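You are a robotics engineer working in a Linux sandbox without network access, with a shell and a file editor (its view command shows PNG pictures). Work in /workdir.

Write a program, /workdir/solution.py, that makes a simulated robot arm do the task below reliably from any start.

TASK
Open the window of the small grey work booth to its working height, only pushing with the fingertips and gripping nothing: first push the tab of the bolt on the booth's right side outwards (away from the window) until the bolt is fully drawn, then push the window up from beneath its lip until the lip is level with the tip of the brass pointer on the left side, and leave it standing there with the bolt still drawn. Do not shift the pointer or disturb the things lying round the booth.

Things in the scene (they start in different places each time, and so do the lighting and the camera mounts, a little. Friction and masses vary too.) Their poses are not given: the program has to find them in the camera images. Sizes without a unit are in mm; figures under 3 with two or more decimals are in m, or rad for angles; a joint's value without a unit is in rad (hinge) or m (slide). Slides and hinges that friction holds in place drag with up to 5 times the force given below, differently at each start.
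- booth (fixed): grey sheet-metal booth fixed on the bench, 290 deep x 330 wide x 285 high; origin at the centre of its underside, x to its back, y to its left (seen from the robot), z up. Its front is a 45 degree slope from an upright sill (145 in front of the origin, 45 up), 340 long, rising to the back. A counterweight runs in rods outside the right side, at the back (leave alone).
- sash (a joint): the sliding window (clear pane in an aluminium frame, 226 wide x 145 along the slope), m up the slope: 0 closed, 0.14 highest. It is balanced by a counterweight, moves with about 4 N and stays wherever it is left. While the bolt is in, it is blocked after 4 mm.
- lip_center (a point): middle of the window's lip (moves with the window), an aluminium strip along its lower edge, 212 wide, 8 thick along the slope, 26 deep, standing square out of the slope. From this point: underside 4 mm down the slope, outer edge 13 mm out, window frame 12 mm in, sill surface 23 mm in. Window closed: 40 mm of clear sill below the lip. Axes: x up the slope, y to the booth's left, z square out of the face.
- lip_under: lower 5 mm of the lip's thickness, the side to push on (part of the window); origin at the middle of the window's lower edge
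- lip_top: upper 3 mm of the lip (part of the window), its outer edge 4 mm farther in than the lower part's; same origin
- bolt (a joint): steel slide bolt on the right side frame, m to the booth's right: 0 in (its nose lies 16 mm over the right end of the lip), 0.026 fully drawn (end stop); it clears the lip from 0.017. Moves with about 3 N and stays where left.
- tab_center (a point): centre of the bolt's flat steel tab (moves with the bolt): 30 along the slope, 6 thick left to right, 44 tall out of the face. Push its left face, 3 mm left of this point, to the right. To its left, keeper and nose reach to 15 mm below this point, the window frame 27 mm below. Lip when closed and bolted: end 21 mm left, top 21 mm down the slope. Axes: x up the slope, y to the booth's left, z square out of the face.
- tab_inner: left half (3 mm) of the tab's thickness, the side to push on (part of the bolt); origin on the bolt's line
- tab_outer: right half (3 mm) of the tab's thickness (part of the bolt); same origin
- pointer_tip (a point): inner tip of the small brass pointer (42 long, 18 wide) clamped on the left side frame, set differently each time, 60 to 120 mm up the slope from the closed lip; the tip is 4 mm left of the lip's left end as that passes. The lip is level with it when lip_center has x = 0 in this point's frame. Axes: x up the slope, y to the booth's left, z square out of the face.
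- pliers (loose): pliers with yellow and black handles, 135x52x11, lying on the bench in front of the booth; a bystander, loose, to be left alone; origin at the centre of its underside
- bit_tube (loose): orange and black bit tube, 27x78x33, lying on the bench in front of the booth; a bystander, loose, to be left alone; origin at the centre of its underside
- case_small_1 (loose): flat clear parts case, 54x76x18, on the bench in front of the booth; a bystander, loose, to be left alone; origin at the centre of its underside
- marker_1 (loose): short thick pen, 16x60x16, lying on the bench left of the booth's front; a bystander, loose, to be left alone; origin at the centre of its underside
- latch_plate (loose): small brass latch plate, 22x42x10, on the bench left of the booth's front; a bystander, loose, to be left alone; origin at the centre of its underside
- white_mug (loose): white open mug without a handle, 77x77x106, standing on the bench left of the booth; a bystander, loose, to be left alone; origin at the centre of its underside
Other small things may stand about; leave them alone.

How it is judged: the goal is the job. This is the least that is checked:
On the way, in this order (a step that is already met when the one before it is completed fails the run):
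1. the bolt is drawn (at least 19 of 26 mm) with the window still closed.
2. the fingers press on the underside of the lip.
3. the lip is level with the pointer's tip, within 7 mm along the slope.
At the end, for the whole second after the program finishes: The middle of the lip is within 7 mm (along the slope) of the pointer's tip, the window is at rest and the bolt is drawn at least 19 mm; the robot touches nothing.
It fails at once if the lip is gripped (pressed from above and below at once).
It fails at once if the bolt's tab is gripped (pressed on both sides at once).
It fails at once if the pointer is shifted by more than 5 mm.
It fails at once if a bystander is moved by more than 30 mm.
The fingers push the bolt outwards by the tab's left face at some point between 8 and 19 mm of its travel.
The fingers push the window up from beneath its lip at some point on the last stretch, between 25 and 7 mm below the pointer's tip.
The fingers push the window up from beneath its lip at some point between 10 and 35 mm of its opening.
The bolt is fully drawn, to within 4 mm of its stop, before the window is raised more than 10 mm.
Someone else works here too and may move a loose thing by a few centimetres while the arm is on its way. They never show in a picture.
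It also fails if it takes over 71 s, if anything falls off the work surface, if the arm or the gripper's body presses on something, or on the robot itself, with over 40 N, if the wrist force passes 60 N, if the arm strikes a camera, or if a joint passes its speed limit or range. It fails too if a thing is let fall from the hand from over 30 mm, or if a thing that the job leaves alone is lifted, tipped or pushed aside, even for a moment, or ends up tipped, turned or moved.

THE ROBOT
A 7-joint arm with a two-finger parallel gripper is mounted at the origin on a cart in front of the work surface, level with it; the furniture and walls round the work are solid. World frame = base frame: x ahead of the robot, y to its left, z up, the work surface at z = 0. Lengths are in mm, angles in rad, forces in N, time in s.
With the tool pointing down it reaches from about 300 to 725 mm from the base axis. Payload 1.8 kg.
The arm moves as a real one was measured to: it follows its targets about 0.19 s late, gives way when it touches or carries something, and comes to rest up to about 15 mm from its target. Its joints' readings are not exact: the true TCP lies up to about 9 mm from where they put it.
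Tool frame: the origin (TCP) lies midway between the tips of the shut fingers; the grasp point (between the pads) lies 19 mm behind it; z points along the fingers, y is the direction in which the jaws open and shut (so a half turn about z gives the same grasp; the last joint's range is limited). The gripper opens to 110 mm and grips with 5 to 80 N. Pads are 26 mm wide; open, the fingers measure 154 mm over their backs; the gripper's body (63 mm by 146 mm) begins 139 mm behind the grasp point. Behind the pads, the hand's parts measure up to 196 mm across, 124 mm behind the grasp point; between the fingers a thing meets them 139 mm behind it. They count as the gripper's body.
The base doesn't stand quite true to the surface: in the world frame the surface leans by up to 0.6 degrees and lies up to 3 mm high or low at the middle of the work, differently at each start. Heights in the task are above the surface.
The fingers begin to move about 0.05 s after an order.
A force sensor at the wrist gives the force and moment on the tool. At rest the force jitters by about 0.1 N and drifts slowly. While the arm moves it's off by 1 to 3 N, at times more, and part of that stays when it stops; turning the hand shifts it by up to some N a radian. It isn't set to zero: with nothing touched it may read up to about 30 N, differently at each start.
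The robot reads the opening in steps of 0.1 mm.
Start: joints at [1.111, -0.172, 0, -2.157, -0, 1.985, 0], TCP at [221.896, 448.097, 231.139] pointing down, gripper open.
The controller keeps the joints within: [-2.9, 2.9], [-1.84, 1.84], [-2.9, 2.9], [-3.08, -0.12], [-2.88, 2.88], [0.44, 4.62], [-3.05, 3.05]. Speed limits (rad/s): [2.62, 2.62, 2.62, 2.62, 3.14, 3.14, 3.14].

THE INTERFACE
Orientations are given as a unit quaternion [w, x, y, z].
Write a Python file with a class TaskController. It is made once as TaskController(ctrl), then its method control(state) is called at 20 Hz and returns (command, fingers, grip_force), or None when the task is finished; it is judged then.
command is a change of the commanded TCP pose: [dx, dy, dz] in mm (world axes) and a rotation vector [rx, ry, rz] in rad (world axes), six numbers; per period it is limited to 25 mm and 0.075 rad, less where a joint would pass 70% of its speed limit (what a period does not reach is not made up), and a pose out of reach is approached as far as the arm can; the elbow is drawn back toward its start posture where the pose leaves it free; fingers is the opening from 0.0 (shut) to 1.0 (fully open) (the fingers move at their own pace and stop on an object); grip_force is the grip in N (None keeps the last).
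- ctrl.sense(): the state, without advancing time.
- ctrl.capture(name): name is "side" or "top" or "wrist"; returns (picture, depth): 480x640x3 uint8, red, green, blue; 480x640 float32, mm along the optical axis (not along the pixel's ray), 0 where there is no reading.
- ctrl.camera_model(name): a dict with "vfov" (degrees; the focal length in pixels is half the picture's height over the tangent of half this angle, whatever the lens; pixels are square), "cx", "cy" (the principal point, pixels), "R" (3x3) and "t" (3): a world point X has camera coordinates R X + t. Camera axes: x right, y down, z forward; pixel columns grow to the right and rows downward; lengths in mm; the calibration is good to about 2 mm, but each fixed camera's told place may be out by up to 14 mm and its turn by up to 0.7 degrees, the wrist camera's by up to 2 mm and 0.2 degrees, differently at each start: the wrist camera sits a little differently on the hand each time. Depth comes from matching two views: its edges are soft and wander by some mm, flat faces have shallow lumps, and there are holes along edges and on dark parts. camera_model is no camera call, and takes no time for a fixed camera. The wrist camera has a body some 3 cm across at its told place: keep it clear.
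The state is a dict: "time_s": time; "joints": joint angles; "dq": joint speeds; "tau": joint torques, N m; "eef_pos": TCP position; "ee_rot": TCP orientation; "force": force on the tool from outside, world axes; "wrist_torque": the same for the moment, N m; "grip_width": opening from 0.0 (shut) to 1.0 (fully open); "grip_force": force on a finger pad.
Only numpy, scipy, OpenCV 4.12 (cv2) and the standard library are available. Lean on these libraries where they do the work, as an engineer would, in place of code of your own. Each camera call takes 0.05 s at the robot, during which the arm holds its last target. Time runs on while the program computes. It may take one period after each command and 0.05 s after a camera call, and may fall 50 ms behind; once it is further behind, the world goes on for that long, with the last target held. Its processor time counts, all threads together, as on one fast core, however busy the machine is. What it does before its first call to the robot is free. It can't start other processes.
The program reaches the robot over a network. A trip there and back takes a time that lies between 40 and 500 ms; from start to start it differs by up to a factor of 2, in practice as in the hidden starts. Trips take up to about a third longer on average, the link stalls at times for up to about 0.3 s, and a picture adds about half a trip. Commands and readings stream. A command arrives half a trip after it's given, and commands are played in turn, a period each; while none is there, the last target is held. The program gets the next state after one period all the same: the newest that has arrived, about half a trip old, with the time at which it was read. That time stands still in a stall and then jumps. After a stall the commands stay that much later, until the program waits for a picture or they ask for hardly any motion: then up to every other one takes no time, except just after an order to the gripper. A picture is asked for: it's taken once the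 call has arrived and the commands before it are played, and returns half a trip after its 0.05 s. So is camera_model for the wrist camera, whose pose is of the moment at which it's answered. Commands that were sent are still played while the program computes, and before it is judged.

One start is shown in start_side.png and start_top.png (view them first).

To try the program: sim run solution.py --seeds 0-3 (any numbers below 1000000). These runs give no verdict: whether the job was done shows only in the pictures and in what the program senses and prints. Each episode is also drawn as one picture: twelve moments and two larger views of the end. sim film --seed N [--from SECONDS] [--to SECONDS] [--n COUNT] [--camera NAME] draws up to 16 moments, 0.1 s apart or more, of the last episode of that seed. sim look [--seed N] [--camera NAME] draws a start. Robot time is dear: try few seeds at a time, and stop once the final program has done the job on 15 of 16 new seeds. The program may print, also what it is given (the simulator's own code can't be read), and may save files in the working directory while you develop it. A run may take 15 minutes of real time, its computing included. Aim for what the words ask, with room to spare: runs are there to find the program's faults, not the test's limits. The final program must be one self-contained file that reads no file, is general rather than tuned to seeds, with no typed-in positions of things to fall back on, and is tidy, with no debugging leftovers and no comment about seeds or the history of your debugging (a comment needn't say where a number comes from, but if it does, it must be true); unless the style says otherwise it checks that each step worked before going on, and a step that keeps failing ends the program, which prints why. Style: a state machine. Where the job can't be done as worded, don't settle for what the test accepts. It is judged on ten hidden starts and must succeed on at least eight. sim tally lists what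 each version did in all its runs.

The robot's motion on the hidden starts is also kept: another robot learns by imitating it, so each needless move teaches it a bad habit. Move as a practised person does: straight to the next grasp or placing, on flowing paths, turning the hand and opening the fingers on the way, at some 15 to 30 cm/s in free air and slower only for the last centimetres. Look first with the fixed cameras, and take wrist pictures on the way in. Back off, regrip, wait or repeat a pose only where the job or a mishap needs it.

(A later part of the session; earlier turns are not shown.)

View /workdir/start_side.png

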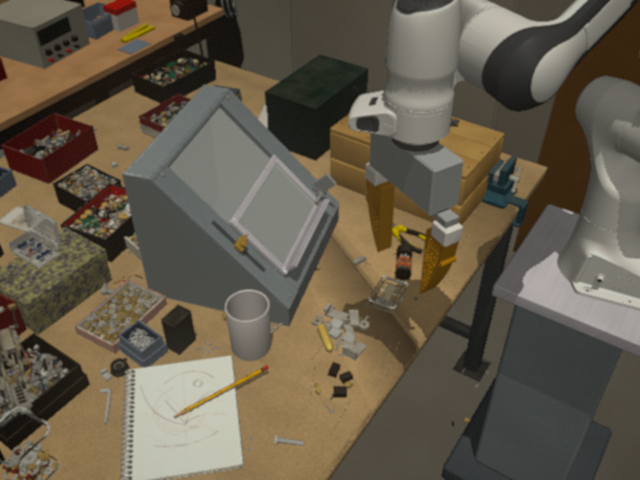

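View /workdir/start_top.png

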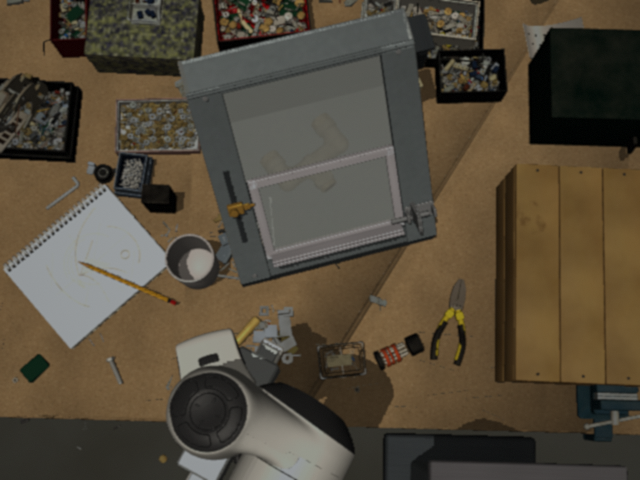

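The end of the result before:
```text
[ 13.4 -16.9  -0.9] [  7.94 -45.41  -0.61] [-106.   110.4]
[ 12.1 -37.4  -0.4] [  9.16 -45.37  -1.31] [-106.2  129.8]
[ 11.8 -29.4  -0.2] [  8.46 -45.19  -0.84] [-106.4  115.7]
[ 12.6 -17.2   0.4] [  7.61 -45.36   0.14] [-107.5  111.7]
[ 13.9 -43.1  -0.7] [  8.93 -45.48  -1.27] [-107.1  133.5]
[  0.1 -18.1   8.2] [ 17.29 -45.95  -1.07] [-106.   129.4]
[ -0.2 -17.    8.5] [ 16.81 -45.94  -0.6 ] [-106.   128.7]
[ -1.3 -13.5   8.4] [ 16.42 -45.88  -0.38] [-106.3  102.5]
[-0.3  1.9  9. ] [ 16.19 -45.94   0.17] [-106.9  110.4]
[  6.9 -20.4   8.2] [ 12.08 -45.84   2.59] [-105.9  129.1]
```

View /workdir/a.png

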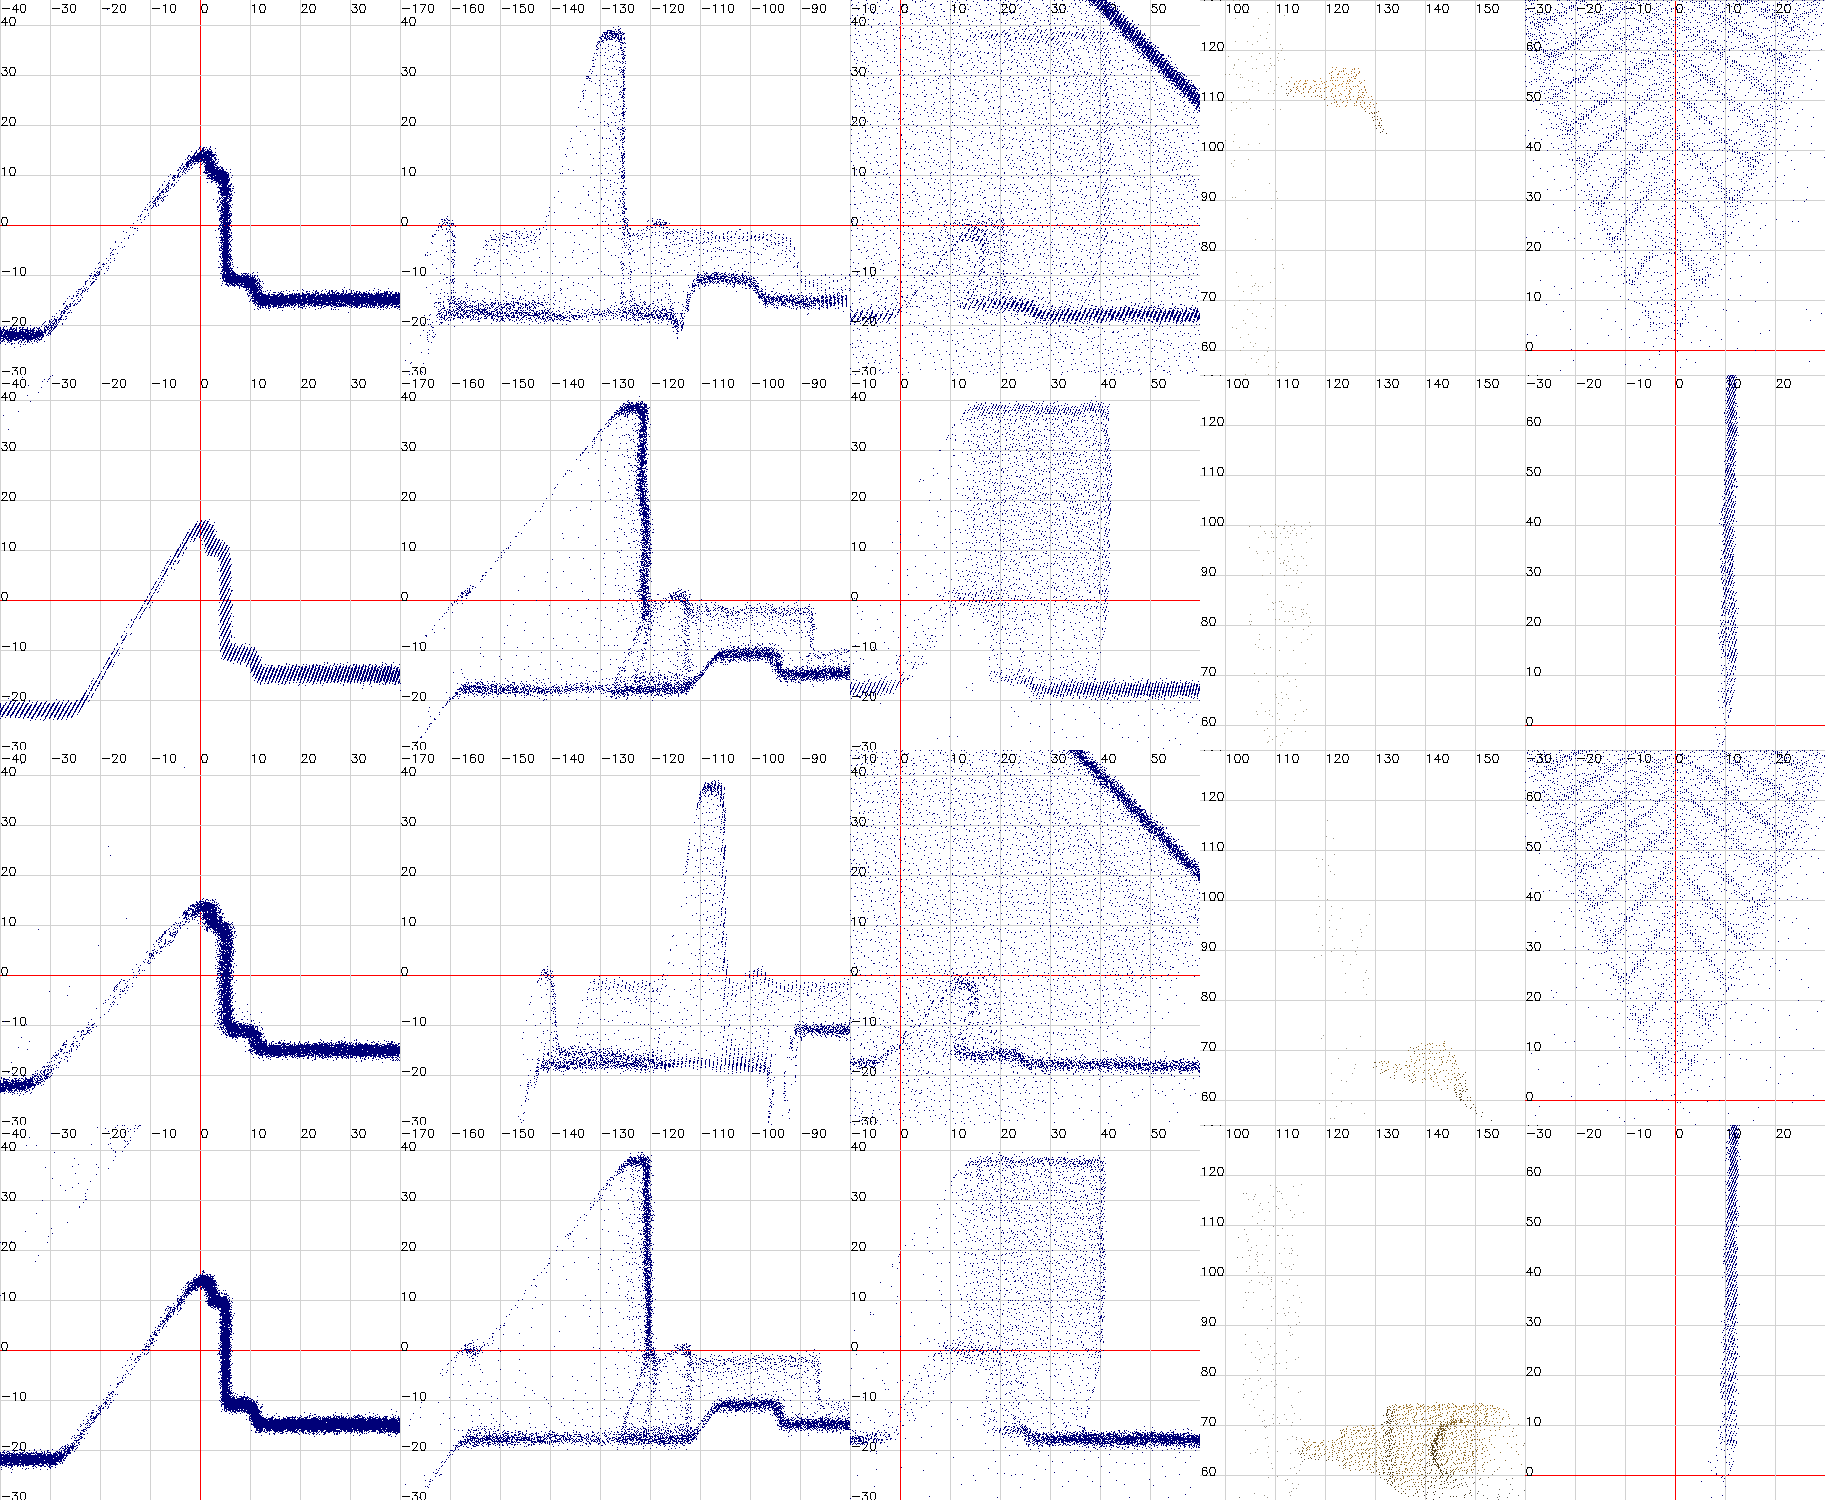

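```bash
cd /workdir; cat > solution.py <<'E'
"""Draw the booth's bolt, then push its window up to the pointer, with shut fingertips.

Lengths are in mm. "Face coordinates" have their origin at the middle of the lip,
x up the slope, y to the booth's left and z square out of the face.
"""
from collections import Counter, deque
from enum import Enum, auto

import cv2
import numpy as np
from scipy import ndimage
from scipy.interpolate import BPoly
from scipy.spatial.transform import Rotation

# The booth, in face coordinates.
SLOPE = np.pi / 4
PANE_Z = -16.0
LIP_HALF_THICKNESS = 4.0
LIP_HALF_WIDTH = 106.0
LIP_EDGE_Z = 13.0
TAB_FACE_Y = -124.0          # the tab's left face with the bolt in
BOLT_STROKE = 26.0

# The hand.
HAND_TILT = np.radians(25)   # from straight down, fingertips toward the booth
FINGER_HALF_WIDTH = 10.5     # along the tool's x
FINGER_HALF_THICKNESS = 12.0  # of the shut pair, where it meets the tab
SHUT, GRIP_FORCE = 0.0, 20.0

# Places of the TCP, in face coordinates.
TAB_VIEW = np.array([20.0, -78.0, 75.0])
BESIDE_TAB = np.array([20.0, -103.0, 15.0])
LIP_VIEW = np.array([5.0, -5.0, 45.0])
BELOW_LIP = np.array([-29.0, 0.0, -4.0])
UP, LEFT, OUT = np.eye(3)

# Motion, in mm, s and N.
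PERIOD = 0.05
FREE_SPEED, NEAR_SPEED = 260.0, 150.0
BOLT_SPEED, WINDOW_SPEED = 35.0, 60.0
ACCELERATION = 600.0
ARM_LAG = 0.22
TRIM_GAIN, TRIM_LIMIT = 1.5, 20.0
PUSH_GAIN = 3.0
FORCE_LIMIT = 36.0
BUMP_FORCE = 25.0

# What counts as done.
BOLT_TOLERANCE = 3.0
LEVEL_TOLERANCE = 2.5
LEVEL_LIMIT = 5.0
ATTEMPTS = 3


class StepFailed(Exception):
    """A step did not do what it should."""


class Pose:
    """A frame, given by its origin and axes (columns) in its parent frame."""

    def __init__(self, origin, axes):
        self.origin, self.axes = np.asarray(origin, float), axes

    def to_local(self, points):
        return (points - self.origin) @ self.axes

    def to_parent(self, points):
        return np.asarray(points) @ self.axes.T + self.origin

    def moved(self, shift, turn=np.eye(3)):
        """This frame, shifted and then turned in its own axes."""
        return Pose(self.to_parent(shift), self.axes @ turn)


def tool_pose(state):
    return Pose(state["eef_pos"], Rotation.from_quat(state["ee_rot"], scalar_first=True).as_matrix())


def camera_pose(model):
    return Pose(-model["R"].T @ model["t"], model["R"].T)


# ---------------------------------------------------------------- perception

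def camera_points(depth, model):
    """The point of each pixel, in camera coordinates."""
    focal = depth.shape[0] / 2 / np.tan(np.radians(model["vfov"]) / 2)
    rows, cols = np.ogrid[:depth.shape[0], :depth.shape[1]]
    return np.dstack([(cols - model["cx"]) / focal * depth, (rows - model["cy"]) / focal * depth, depth])


def in_box(points, x, y, z, what, least=30):
    """The points within the three ranges, where `what` is expected."""
    for axis, (low, high) in enumerate((x, y, z)):
        points = points[(points[:, axis] > low) & (points[:, axis] < high)]
    if len(points) < least:
        raise StepFailed(f"cannot see {what}")
    return points


def largest_blob(mask, what):
    labels, count = ndimage.label(mask)
    if count == 0:
        raise StepFailed(f"cannot see {what}")
    return labels == 1 + np.argmax(np.bincount(labels.ravel())[1:])


def fit_plane(points):
    """Centre and upward normal of a plane through the points, less their outliers."""
    inliers = points
    for _ in range(3):
        centre = inliers.mean(axis=0)
        normal = np.linalg.eigh(np.cov(inliers.T))[1][:, 0]
        distance = np.abs((points - centre) @ normal)
        inliers = points[distance < 3 * np.median(distance)]
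    return centre, normal * np.sign(normal[2])


def fit_upper_face(points):
    """Slope and offset of the line x(y) along the up-slope side of a strip of points."""
    inliers = points
    for band in (6.0, 3.0, 2.0, 1.5):
        rise = points[:, 0] - np.polyfit(inliers[:, 1], inliers[:, 0], 1)[0] * points[:, 1]
        inliers = points[np.abs(rise - np.percentile(rise, 65)) < band]
        if len(inliers) < 30:
            raise StepFailed("the lip does not look straight")
    return np.polyfit(inliers[:, 1], inliers[:, 0], 1)


def find_booth(depth, model):
    """Rough face frame from the top camera: the largest slope facing the robot, and its ridge."""
    seen = depth > 0
    points = camera_pose(model).to_parent(camera_points(depth, model))
    weight = seen.astype(np.float32)
    smooth = cv2.GaussianBlur(points.astype(np.float32) * weight[..., None], (0, 0), 3)
    smooth /= np.maximum(cv2.GaussianBlur(weight, (0, 0), 3), 1e-3)[..., None]
    normals = np.cross(*np.gradient(smooth, axis=(0, 1)))
    normals /= np.linalg.norm(normals, axis=2, keepdims=True) + 1e-9
    sloping = (np.abs(normals[..., 2] - np.cos(SLOPE)) < 0.17) & (normals[..., 0] < -0.35)
    sloping &= (smooth[..., 2] > 30) & (smooth[..., 2] < 260)
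    front = points[largest_blob(ndimage.binary_opening(sloping, iterations=4), "the booth") & seen]
    if len(front) < 10000:
        raise StepFailed("cannot see the booth's front")
    centre, normal = fit_plane(front)
    yaw = np.arctan2(-normal[1], -normal[0])
    face = Pose(centre, Rotation.from_euler("ZY", [yaw, -SLOPE]).as_matrix())
    face = face.moved(LEFT * np.percentile(face.to_local(front)[:, 1], [2, 98]).mean())
    raised = face.to_local(points[seen & (points[..., 2] > 60)])
    ridge = in_box(raised, (-220, -40), (-90, 90), (16, 50), "the lip")
    return face.moved([np.median(ridge[:, 0]), 0, np.percentile(ridge[:, 2], 90) - LIP_EDGE_Z])


class WristView:
    """One wrist picture, with the face frame fitted to the window in it."""

    def __init__(self, picture, depth, model, mount, tool, guess):
        local = mount.to_parent(camera_points(depth, model))
        x, y, z = np.moveaxis(local, 2, 0)
        hand = (depth > 0) & (z < 3) & (x < 16 - 0.2 * z) & (np.abs(y) < 8 - 0.6 * z)
        scene = (depth > 0) & (cv2.dilate(hand.astype(np.uint8), np.ones((15, 15), np.uint8)) == 0)
        brass = cv2.inRange(cv2.cvtColor(picture, cv2.COLOR_RGB2HSV), (8, 120, 40), (35, 255, 255)) > 0
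        points = tool.to_parent(local[scene])
        self.finger_front = np.median(in_box(local[hand], (5, 16), (-6, 6), (-35, -15), "the fingers")[:, 0])
        self.face = self._fit_window(points, guess)
        self.points = self.face.to_local(points)
        self.brass = self.points[brass[scene]]

    @staticmethod
    def _fit_window(points, face):
        """Lay the frame on the pane and against the lip; its sideways place is kept."""
        points = face.to_parent(in_box(face.to_local(points), (-45, 130), (-80, 80), (-50, 40), "the window"))
        for reach in (35, 10):
            pane = in_box(face.to_local(points[::5]), (35, 105), (-70, 70), (PANE_Z - reach, PANE_Z + reach), "the pane")
            centre, normal = fit_plane(pane)
            face = face.moved(centre, Rotation.align_vectors(normal, OUT)[0].as_matrix())
            face = face.moved([-centre[0], -centre[1], -PANE_Z])
            lip = in_box(face.to_local(points), (-reach, reach + 5), (-65, 75), (-7, 6), "the lip")
            slope, offset = fit_upper_face(lip)
            face = face.moved(UP * (offset - LIP_HALF_THICKNESS), Rotation.from_euler("z", -np.arctan(slope)).as_matrix())
        return face

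    def tab_face_y(self):
        tab = in_box(self.points, (12, 42), (-180, -90), (18, 42), "the bolt's tab")
        return np.percentile(tab[:, 1], 80)

    def lip_middle_y(self):
        lip = in_box(self.points, (1, 7), (-135, 135), (-6, 8), "the lip")
        right, left = np.percentile(lip[:, 1], [1, 99])
        if abs(left - right - 2 * LIP_HALF_WIDTH) > 10:
            raise StepFailed("cannot see both ends of the lip")
        return (left + right) / 2

    def pointer_x(self):
        """How far the pointer's tip lies up the slope from the lip."""
        pointer = in_box(self.brass, (-30, 140), (100, 165), (-14, 20), "the pointer", least=15)
        tip = pointer[pointer[:, 1] < np.percentile(pointer[:, 1], 1) + 12]
        top = tip[tip[:, 2] > np.percentile(tip[:, 2], 75) - 2]
        return np.percentile(top[:, 0], [5, 95]).mean()


# -------------------------------------------------------------------- motion

class Arm:
    """Motions of the TCP, as generators that yield one command a period."""

    def __init__(self, state):
        self.state = state
        self.tool = tool_pose(state)
        self.wanted = self.tool.origin.copy()
        self.trail = deque([self.wanted], maxlen=20)
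        self.trim = np.zeros(3)    # commanded minus wanted position
        self.attitude = Rotation.from_matrix(self.tool.axes)
        self.speed = 0.0
        self.trip = 0.0            # network time there and back
        self.silence = 0.0         # time without a new reading
        self.backlog = 0.0         # how much later stalls have made the commands
        self.zero_force()

    def update(self, state):
        elapsed = state["time_s"] - self.state["time_s"]
        if elapsed <= 0:
            self.silence += PERIOD
            self.backlog = max(self.backlog, self.silence)
            return
        self.speed = np.linalg.norm(state["eef_pos"] - self.tool.origin) / elapsed
        self.state, self.tool, self.silence = state, tool_pose(state), 0.0

    def zero_force(self):
        self.force_bias = np.array(self.state["force"])

    @property
    def force(self):
        return self.state["force"] - self.force_bias

    def step(self, shift, turn=(0.0, 0.0, 0.0)):
        """The command for one step, corrected for the TCP's distance from its recent path."""
        self.wanted = self.wanted + shift
        self.trail.append(self.wanted)
        self.attitude = Rotation.from_rotvec(turn) * self.attitude
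        correction = np.zeros(3)
        if not self.silence:
            trail = np.array(self.trail)
            misses = np.linspace(trail[:-1], trail[1:], 12).reshape(-1, 3) - self.tool.origin
            miss = misses[np.argmin(np.linalg.norm(misses, axis=1))]
            correction = np.clip(self.trim + TRIM_GAIN * PERIOD * miss, -TRIM_LIMIT, TRIM_LIMIT) - self.trim
        self.trim += correction
        return np.r_[shift + correction, turn]

    def glide(self, controls, top_speed, end_speed=0.0, attitude=None):
        """Follow the Bezier curve from here along the control points, turning on the way."""
        curve = BPoly(np.vstack([self.wanted, controls])[:, None], [0, 1])(np.linspace(0, 1, 100))
        along = np.r_[0, np.cumsum(np.linalg.norm(np.diff(curve, axis=0), axis=1))]
        length = along[-1]
        turn = np.zeros(3) if attitude is None else (attitude * self.attitude.inv()).as_rotvec()
        force_limit = max(BUMP_FORCE, np.linalg.norm(self.force) + 12)
        done = speed = 0.0
        while done < length - 1e-6:
            if np.linalg.norm(self.force) > force_limit:
                raise StepFailed("the hand ran into something")
            speed = min(speed + ACCELERATION * PERIOD, top_speed,
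                        np.sqrt(end_speed ** 2 + ACCELERATION * (length - done)))
            stride = min(speed * PERIOD, length - done)
            done += stride
            point = np.array([np.interp(done, along, coordinate) for coordinate in curve.T])
            yield self.step(point - self.wanted, turn * stride / length)

    def push_step(self, direction, remaining, top_speed, least_speed):
        """One step of a push, slowing in time for the commands that the arm has yet to follow."""
        periods = round((ARM_LAG + self.trip + self.backlog) / PERIOD)
        pending = (self.wanted - self.trail[max(-periods - 1, -len(self.trail))]) @ direction
        speed = np.clip(PUSH_GAIN * (remaining - pending), 0.0 if self.silence else least_speed, top_speed)
        return self.step(direction * speed * PERIOD)

    def settle(self):
        """Hold the target until the arm has all but caught up."""
        for _ in range(30):
            yield np.zeros(6)
            if not self.silence and self.speed < 25:
                return


# ------------------------------------------------------------- state machine

class State(Enum):
    SURVEY = auto()
    GO_TO_TAB = auto()
    LOCATE_TAB = auto()
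    DRAW_BOLT = auto()
    GO_TO_LIP = auto()
    CHECK_BOLT = auto()
    REACH_UNDER_LIP = auto()
    RAISE_WINDOW = auto()
    CHECK_LEVEL = auto()
    WITHDRAW = auto()
    CONFIRM = auto()
    DONE = auto()


class TaskController:
    """Each state is a generator method that yields commands and returns the next state."""

    def __init__(self, ctrl):
        self.ctrl = ctrl
        self.arm = Arm(ctrl.sense())
        self.commands = self.run()

    def control(self, state):
        self.arm.update(state)
        command = next(self.commands, None)
        return None if command is None else (command, SHUT, GRIP_FORCE)

    def run(self):
        self.state = State.SURVEY
        while self.state is not State.DONE:
            try:
                self.state = yield from getattr(self, self.state.name.lower())()
            except StepFailed as failure:
                print(f"Stopped in {self.state.name}: {failure}")
                return

    def look(self, guess):
        yield from self.arm.settle()
        picture, depth = self.ctrl.capture("wrist")
        self.arm.update(self.ctrl.sense())
        self.arm.backlog = 0.0
        return WristView(picture, depth, self.wrist_model, self.mount, self.arm.tool, guess)

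    def lip_x_at_fingers(self):
        """Where the lip's middle stands if its lower edge rests on the fingers."""
        tcp = self.face.to_local(self.arm.tool.origin)
        front = self.arm.tool.axes[:, 0] @ self.face.axes
        return tcp[0] + (self.finger_front - front[2] * (LIP_EDGE_Z - tcp[2])) / front[0] + LIP_HALF_THICKNESS

    def survey(self):
        yield np.zeros(6)
        self.wrist_model = self.ctrl.camera_model("wrist")
        self.arm.trip = self.ctrl.sense()["time_s"] - self.arm.state["time_s"]
        camera, tool = camera_pose(self.wrist_model), self.arm.tool
        self.mount = Pose(tool.to_local(camera.origin), tool.axes.T @ camera.axes)
        self.face = find_booth(self.ctrl.capture("top")[1], self.ctrl.camera_model("top"))
        return State.GO_TO_TAB

    def go_to_tab(self):
        attitude = Rotation.from_matrix(self.face.axes) * Rotation.from_euler("YX", [SLOPE - HAND_TILT, np.pi])
        yield from self.arm.glide(self.face.to_parent([TAB_VIEW + 60 * OUT + 30 * LEFT, TAB_VIEW]), FREE_SPEED, attitude=attitude)
        return State.LOCATE_TAB

    def locate_tab(self):
        view = yield from self.look(self.face)
        self.face = view.face.moved(LEFT * (view.tab_face_y() - TAB_FACE_Y))
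        self.arm.zero_force()
        return State.DRAW_BOLT

    def draw_bolt(self):
        arm, right = self.arm, -self.face.axes[:, 1]
        yield from arm.glide(self.face.to_parent([BESIDE_TAB + 14 * LEFT + 10*OUT, BESIDE_TAB + 12 * LEFT, BESIDE_TAB]), NEAR_SPEED, BOLT_SPEED)
        stop_y = TAB_FACE_Y - BOLT_STROKE + FINGER_HALF_THICKNESS
        drag = 0.0
        while True:
            remaining = self.face.to_local(arm.tool.origin)[1] - stop_y
            resistance = -arm.force @ right
            if remaining > 8:
                drag = max(drag, resistance)
            if resistance > min(drag + 8, 30) or remaining < -8:
                return State.GO_TO_LIP
            yield arm.push_step(right, remaining + 2, BOLT_SPEED, 10)

    def go_to_lip(self):
        here = self.face.to_local(self.arm.wanted)
        yield from self.arm.glide(self.face.to_parent([here + 30 * LEFT, here + 45 * LEFT + 40 * OUT, LIP_VIEW]), FREE_SPEED)
        return State.CHECK_BOLT

    def check_bolt(self):
        view = yield from self.look(self.face)
        middle = view.lip_middle_y()
        self.face = view.face.moved(LEFT * middle)
        drawn = TAB_FACE_Y - (view.tab_face_y() - middle)
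        self.goal, self.finger_front = view.pointer_x(), view.finger_front
        print('drawn', drawn, 'mid', middle, 'goal', self.goal, view.finger_front)
        if drawn < BOLT_STROKE - BOLT_TOLERANCE:
            raise StepFailed("bolt")
        self.arm.zero_force()
        return State.REACH_UNDER_LIP

    def reach_under_lip(self):
        yield from self.arm.glide(self.face.to_parent([BELOW_LIP - 6 * UP + 45 * OUT, BELOW_LIP - 16 * UP, BELOW_LIP]), NEAR_SPEED, 40)
        return State.RAISE_WINDOW

    def raise_window(self):
        while (remaining := self.goal - self.lip_x_at_fingers()) > 1.5:
            if np.linalg.norm(self.arm.force) > FORCE_LIMIT:
                raise StepFailed("the window is jammed")
            yield self.arm.push_step(self.face.axes[:, 0], remaining, WINDOW_SPEED, 3)
        return State.CHECK_LEVEL

    def check_level(self):
        view = yield from self.look(self.face.moved(UP * self.lip_x_at_fingers()))
        short = view.pointer_x()
        print('short', short, 'expected', self.goal - self.lip_x_at_fingers(), 'lip', self.face.to_local(view.face.origin))
        if short > LEVEL_TOLERANCE:
            self.goal = self.lip_x_at_fingers() + short
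            return State.RAISE_WINDOW
        self.face = view.face
        return State.WITHDRAW

    def withdraw(self):
        yield from self.arm.glide(self.face.to_parent([BELOW_LIP - 15 * UP, BELOW_LIP - 10 * UP + 70 * OUT]), NEAR_SPEED)
        return State.CONFIRM

    def confirm(self):
        view = yield from self.look(self.face)
        print('final', view.pointer_x())
        return State.DONE
E
cat > wrap.txt <<'E'

import pickle as _pk
_Base=TaskController
class _C:
    def __init__(s,c): s.c=c;s.pics=[]
    def sense(s): return s.c.sense()
    def camera_model(s,n): return s.c.camera_model(n)
    def capture(s,n):
        r=s.c.capture(n);s.pics.append((n,r,s.c.sense(),getattr(s.o,'face',None) and (s.o.face.origin,s.o.face.axes)));return r
class TaskController(_Base):
    def __init__(s,c):
        w=_C(c);w.o=s;super().__init__(w);s.log=[];s.cmd=s.arm.wanted.copy()
    def control(s,st):
        r=super().control(st)
        if r is None:
            k='r%d'%(s.ctrl.camera_model('top')['t'][0]*1000);print('LOG',k,'trip',s.arm.trip)
            _pk.dump((s.log,s.ctrl.pics,s.wrist_model,(s.mount.origin,s.mount.axes),s.ctrl.camera_model('top')),open('/workdir/data/%s.pkl'%k,'wb'))
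        else:
            s.cmd=s.cmd+r[0][:3];f=getattr(s,'face',None)
            if f: s.log.append((s.state.name,st,s.cmd,s.arm.wanted,s.arm.force,f.origin,f.axes,s.arm.backlog))
        return r
E
cat > lg.py <<'E'
import pickle,sys,numpy as np
np.set_printoptions(formatter={'float':'{:6.1f}'.format})
log=pickle.load(open(f'data/{sys.argv[1]}.pkl','rb'))[0]
for n,st,c,w,F,o,A,b in log[::int(sys.argv[2])]:
    if n!='GO_TO_TAB' and (len(sys.argv)<4 or n[:5] in sys.argv[3]): print(n[:9].ljust(9),'%.2f'%st['time_s'],(c-o)@A,(st['eef_pos']-o)@A,F@A,'%.2f'%b)
E
cat solution.py wrap.txt > dev.py; sim run dev.py --seeds 0-1; python3 lg.py r359837 2
```

```text
seed 0: ran (14.22 s, 0.11 s of it while the program computed)
  peaks (forces smoothed over 0.04 s; joint_speed as a share of its limit): {'wrist_N': 24.76, 'joint_speed': 0.28}
  printed:
    drawn 25.79486112584783 mid 3.829802628213571 goal 63.56451574515969 11.303374871141976
    short -2.591226351582969 expected -3.8834729323208634 lip [ 6.72496784e+01 -4.04704551e-02 -9.73705428e-01]
    final -3.574728699351311
    LOG r359837 trip 0.1417
seed 1: ran (15.0 s, 0.12 s of it while the program computed)
  peaks (forces smoothed over 0.04 s; joint_speed as a share of its limit): {'wrist_N': 18.21, 'joint_speed': 0.31}
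  printed:
    drawn 26.569932604487065 mid 3.766665499488859 goal 111.46387877661678 10.832443888340677
    short 0.5564589644354387 expected -0.012346347610531438 lip [ 1.12022516e+02  4.69062955e-03 -1.47685881e-01]
    final 0.0076201286615136254
    LOG r359936 trip 0.125
seed 0 drawn, picture: /workdir/pics/film_10_0.png
seed 1 drawn, picture: /workdir/pics/film_10_1.png
2 run
LOCATE_TA 2.33 [  15.4  -81.1   79.1] [  14.1  -66.1  107.9] [   1.8   -1.2   -0.5] 0.10
LOCATE_TA 2.42 [  15.4  -81.1   79.1] [  15.4  -74.1  100.1] [   1.3   -2.0   -0.4] 0.10
LOCATE_TA 2.57 [  15.4  -81.1   79.1] [  16.0  -81.4   89.4] [   2.1   -2.3   -0.2] 0.10
LOCATE_TA 2.63 [  15.4  -81.1   79.1] [  15.4  -82.6   85.5] [   1.7   -2.0   -0.5] 0.10
LOCATE_TA 2.76 [  15.4  -81.1   79.1] [  13.0  -82.4   81.3] [   1.4   -1.5   -1.0] 0.10
DRAW_BOLT 3.16 [  17.9  -84.6   65.0] [  14.4  -85.8   71.1] [  -0.3    0.1    0.1] 0.00
DRAW_BOLT 3.26 [  18.6  -85.7   54.2] [  14.4  -86.1   71.1] [   0.1    0.2    0.2] 0.00
DRAW_BOLT 3.38 [  19.2  -87.8   39.0] [  14.5  -86.2   71.1] [  -0.2    0.1    0.3] 0.00
DRAW_BOLT 3.46 [  19.8  -90.7   26.3] [  15.0  -86.2   70.8] [   0.1    0.5    0.9] 0.00
DRAW_BOLT 3.58 [  20.5  -95.7   18.4] [  16.2  -86.4   67.3] [  -0.2    0.3    1.2] 0.00
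DRAW_BOLT 3.67 [  21.2 -101.0   16.8] [  17.1  -87.4   60.4] [  -0.3    0.3    1.2] 0.00
DRAW_BOLT 3.77 [  21.7 -102.2   16.7] [  17.4  -89.6   49.3] [   0.1   -0.1    0.8] 0.00
DRAW_BOLT 3.87 [  22.3 -105.0   16.5] [  16.7  -92.4   37.3] [  -0.1    0.3   -0.3] 0.00
DRAW_BOLT 3.97 [  22.9 -107.7   16.2] [  15.8  -96.1   27.4] [  -0.4    0.3   -0.4] 0.00
DRAW_BOLT 4.07 [  23.6 -110.6   15.6] [  15.4 -100.2   21.2] [   0.3    0.1    0.1] 0.00
DRAW_BOLT 4.17 [  24.2 -114.1   15.0] [  16.3 -103.7   18.6] [  -0.1    0.1    0.0] 0.00
DRAW_BOLT 4.24 [  24.7 -117.6   14.5] [  17.3 -105.4   18.2] [   0.2   -0.0    0.6] 0.00
DRAW_BOLT 4.38 [  24.8 -121.1   14.0] [  19.2 -108.5   17.9] [  -0.2    0.7    0.3] 0.00
DRAW_BOLT 4.47 [  24.9 -124.6   13.6] [  19.7 -109.6   17.8] [  -1.0    3.2    0.9] 0.00
DRAW_BOLT 4.56 [  24.9 -128.1   13.2] [  19.7 -109.6   17.8] [  -0.7    3.3    1.2] 0.00
DRAW_BOLT 4.64 [  25.0 -131.6   12.8] [  19.7 -109.9   17.8] [  -0.8    4.0    1.7] 0.00
DRAW_BOLT 4.78 [  25.0 -135.1   12.3] [  19.8 -110.1   17.8] [  -1.4    5.5    2.7] 0.00
DRAW_BOLT 4.88 [  25.0 -138.6   11.9] [  19.8 -110.4   17.7] [  -1.6    6.8    3.3] 0.00
DRAW_BOLT 4.97 [  25.1 -142.4   11.5] [  19.9 -110.5   17.7] [  -1.6    8.0    3.9] 0.00
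DRAW_BOLT 5.08 [  25.1 -146.7   11.1] [  19.9 -110.8   17.7] [  -2.0    9.1    4.5] 0.00
DRAW_BOLT 5.17 [  25.1 -151.5   10.7] [  20.0 -111.2   17.7] [  -2.2    9.4    5.5] 0.00
DRAW_BOLT 5.27 [  25.1 -156.7   10.3] [  20.1 -112.7   17.5] [  -1.9    9.3    6.1] 0.00
DRAW_BOLT 5.37 [  25.1 -161.9   10.0] [  20.3 -115.7   17.3] [  -1.8    9.8    6.7] 0.00
DRAW_BOLT 5.47 [  25.0 -166.3    9.6] [  20.5 -119.9   17.0] [  -1.9    9.8    7.5] 0.00
DRAW_BOLT 5.55 [  24.9 -169.7    9.4] [  20.7 -124.0   16.7] [  -1.1    9.8    7.8] 0.00
DRAW_BOLT 5.66 [  24.7 -172.0    9.2] [  21.0 -129.7   16.4] [  -1.1    9.7    7.8] 0.00
DRAW_BOLT 5.77 [  24.6 -174.0    9.0] [  21.3 -135.4   16.0] [  -1.3    9.7    8.0] 0.00
DRAW_BOLT 5.88 [  24.4 -176.2    8.8] [  21.3 -135.7   16.0] [  -1.4   12.6    9.5] 0.00
DRAW_BOLT 5.97 [  24.2 -179.0    8.7] [  21.3 -135.8   16.0] [  -1.3   13.1   10.3] 0.00
DRAW_BOLT 6.07 [  24.0 -182.3    8.5] [  21.3 -135.9   16.0] [  -1.2   14.0   10.9] 0.00
DRAW_BOLT 6.17 [  23.8 -186.1    8.4] [  21.3 -136.0   16.0] [  -1.3   14.8   11.6] 0.00
DRAW_BOLT 6.27 [  23.6 -190.4    8.2] [  21.4 -136.1   16.0] [  -1.5   15.4   11.9] 0.00
DRAW_BOLT 6.37 [  23.3 -195.2    8.1] [  21.4 -136.2   16.0] [  -1.5   16.7   12.4] 0.00
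GO_TO_LIP 6.47 [  23.7 -195.3    7.4] [  21.4 -136.4   16.1] [  -1.3   18.4   12.6] 0.00
GO_TO_LIP 6.57 [  24.3 -188.2    7.6] [  21.4 -136.6   16.1] [  -1.7   19.2   12.7] 0.00
GO_TO_LIP 6.63 [  24.4 -175.7   12.4] [  21.4 -136.7   16.1] [  -1.4   20.5   12.9] 0.00
GO_TO_LIP 6.73 [  23.4 -157.9   22.1] [  21.5 -136.8   16.2] [  -1.4   21.4   13.2] 0.00
GO_TO_LIP 6.86 [  21.4 -134.3   32.0] [  21.5 -136.5   16.2] [  -1.8   19.8   13.3] 0.00
GO_TO_LIP 6.97 [  18.8 -110.0   38.6] [  21.4 -135.8   16.4] [  -1.9   14.7   10.3] 0.00
GO_TO_LIP 7.08 [  16.4  -88.4   42.3] [  21.2 -134.8   17.1] [  -1.1    7.8    2.5] 0.00
GO_TO_LIP 7.17 [  14.1  -69.9   44.3] [  21.8 -133.4   18.6] [  -0.1    0.1    0.0] 0.00
GO_TO_LIP 7.26 [  11.9  -54.3   45.3] [  23.2 -128.6   21.3] [  -0.1   -1.5   -0.2] 0.00
GO_TO_LIP 7.38 [   9.7  -41.9   46.3] [  24.3 -108.1   26.9] [   0.6   -0.9   -0.1] 0.00
GO_TO_LIP 7.46 [   7.5  -32.5   47.3] [  23.6  -87.5   31.2] [   0.4    1.3    0.7] 0.00
GO_TO_LIP 7.57 [   5.7  -26.5   48.3] [  20.5  -62.6   35.9] [   0.1    1.3    0.1] 0.00
CHECK_BOL 7.64 [   5.1  -25.0   48.8] [  17.7  -49.1   38.2] [  -0.2    0.9    0.7] 0.00
CHECK_BOL 7.77 [   5.1  -25.0   48.8] [  13.1  -33.4   40.9] [  -0.1    1.0    0.6] 0.00
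CHECK_BOL 7.85 [   5.1  -25.0   48.8] [  10.8  -26.6   42.2] [   0.2    0.6    0.4] 0.00
CHECK_BOL 7.97 [   5.1  -25.0   48.8] [   8.8  -20.9   43.4] [  -0.3    0.8    0.7] 0.00
REACH_UND 8.35 [   1.1  -27.5   48.4] [   8.7  -23.6   43.5] [   0.1   -0.1    0.2] 0.00
REACH_UND 8.45 [  -9.0  -25.4   46.0] [   8.7  -23.6   43.5] [   0.2    0.1    0.0] 0.00
REACH_UND 8.52 [ -21.8  -22.9   38.7] [   8.7  -23.6   43.5] [  -0.2    0.0   -0.1] 0.00
REACH_UND 8.64 [ -31.6  -21.0   27.8] [   8.6  -23.7   43.5] [   0.3   -0.2    0.1] 0.00
REACH_UND 8.75 [ -36.2  -20.0   15.6] [   5.0  -24.6   43.4] [   0.9    0.0   -0.4] 0.00
REACH_UND 8.85 [ -34.1  -19.4    5.9] [  -3.8  -25.7   43.2] [  -0.1    0.1    0.1] 0.00
REACH_UND 8.94 [ -27.2  -17.7    2.3] [ -13.5  -25.4   40.7] [  -0.5   -0.1    1.0] 0.00
RAISE_WIN 9.05 [ -23.0  -14.5    2.3] [ -24.6  -24.7   33.5] [  -0.9    0.1    0.9] 0.00
RAISE_WIN 9.14 [ -16.4  -11.1    2.3] [ -33.1  -24.9   25.3] [  -0.6    0.4    0.1] 0.00
RAISE_WIN 9.26 [  -9.8   -7.4    2.4] [ -38.2  -25.9   15.0] [  -1.1   -0.5   -0.5] 0.00
RAISE_WIN 9.32 [  -3.5   -3.7    2.5] [ -36.9  -25.1   10.9] [  -0.9   -0.6   -1.0] 0.00
RAISE_WIN 9.44 [   1.5   -0.5    2.7] [ -28.2  -20.5    5.2] [   0.1    0.3    0.0] 0.00
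RAISE_WIN 9.56 [   6.9    2.2    2.3] [ -19.1  -16.7    3.1] [  -2.2   -0.9    0.8] 0.00
RAISE_WIN 9.65 [  12.9    4.5    1.2] [ -17.9  -15.0    3.2] [  -3.8   -2.2    1.1] 0.00
RAISE_WIN 9.73 [  18.9    6.5    0.1] [ -16.7  -12.7    3.7] [  -4.2   -1.6    0.8] 0.00
RAISE_WIN 9.82 [  24.9    8.1   -1.1] [ -14.5  -10.2    4.2] [  -4.2   -1.6    0.8] 0.00
RAISE_WIN 9.94 [  30.9    9.3   -2.4] [  -9.2   -7.0    4.6] [  -4.6   -1.3    1.3] 0.00
RAISE_WIN 10.05 [  36.9   10.1   -3.7] [  -3.1   -5.0    4.3] [  -4.5   -1.2    1.8] 0.00
RAISE_WIN 10.16 [  42.8   10.7   -4.9] [   3.7   -3.3    3.7] [  -4.5   -1.2    2.0] 0.00
RAISE_WIN 10.24 [  47.3   11.0   -6.0] [   9.0   -2.0    3.0] [  -4.2   -1.1    2.9] 0.00
RAISE_WIN 10.35 [  50.5   11.2   -6.9] [  15.8   -0.4    1.9] [  -4.5   -1.9    2.6] 0.00
RAISE_WIN 10.43 [  52.6   11.1   -7.7] [  21.0    0.6    1.1] [  -4.1   -1.4    2.6] 0.00
RAISE_WIN 10.55 [  53.9   10.9   -8.3] [  28.0    1.7   -0.2] [  -4.0   -1.3    2.9] 0.00
RAISE_WIN 10.66 [  54.3   10.5   -8.7] [  33.9    2.6   -1.3] [  -3.4   -1.8    2.8] 0.00
RAISE_WIN 10.76 [  54.7   10.0   -9.0] [  38.2    3.4   -2.3] [  -3.8   -1.2    3.6] 0.00
CHECK_LEV 10.86 [  54.8    9.7   -9.1] [  41.2    4.1   -3.4] [  -3.6   -0.9    3.2] 0.00
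WITHDRAW  11.28 [ -16.9    9.0   -7.6] [ -23.1    5.2   -4.6] [  -4.0   -0.5    3.2] 0.00
WITHDRAW  11.37 [ -26.0    8.2   -2.5] [ -23.1    5.2   -4.7] [  -3.9   -0.5    3.2] 0.00
WITHDRAW  11.47 [ -33.2    7.4   10.8] [ -23.1    5.2   -4.7] [  -4.0   -0.4    3.2] 0.00
WITHDRAW  11.57 [ -36.0    6.6   25.7] [ -23.3    5.2   -4.8] [  -2.9   -0.3    2.2] 0.00
WITHDRAW  11.67 [ -36.5    5.9   40.0] [ -23.9    5.3   -4.8] [  -0.2   -0.3    0.3] 0.00
WITHDRAW  11.78 [ -36.2    5.0   51.2] [ -26.4    6.1   -3.6] [   0.4   -0.2   -0.9] 0.00
WITHDRAW  11.88 [ -35.7    3.9   58.9] [ -29.8    7.4    1.6] [  -0.7   -0.3   -1.0] 0.00
WITHDRAW  11.97 [ -35.6    2.6   62.7] [ -31.1    9.4   10.1] [  -0.8   -0.0   -1.2] 0.00
CONFIRM   12.07 [ -36.0    1.8   62.6] [ -30.1   11.2   23.3] [  -0.2    0.5   -0.6] 0.00
CONFIRM   12.14 [ -36.0    1.8   62.6] [ -29.1   10.9   31.9] [  -0.3    0.0   -0.4] 0.00
CONFIRM   12.28 [ -36.0    1.8   62.6] [ -26.7    8.6   46.3] [  -0.1    0.7    0.5] 0.00
CONFIRM   12.37 [ -36.0    1.8   62.6] [ -25.8    6.5   52.3] [   0.1    0.2    0.3] 0.00
CONFIRM   12.47 [ -36.0    1.8   62.6] [ -26.4    4.3   55.0] [   0.1    0.2    0.6] 0.00
```

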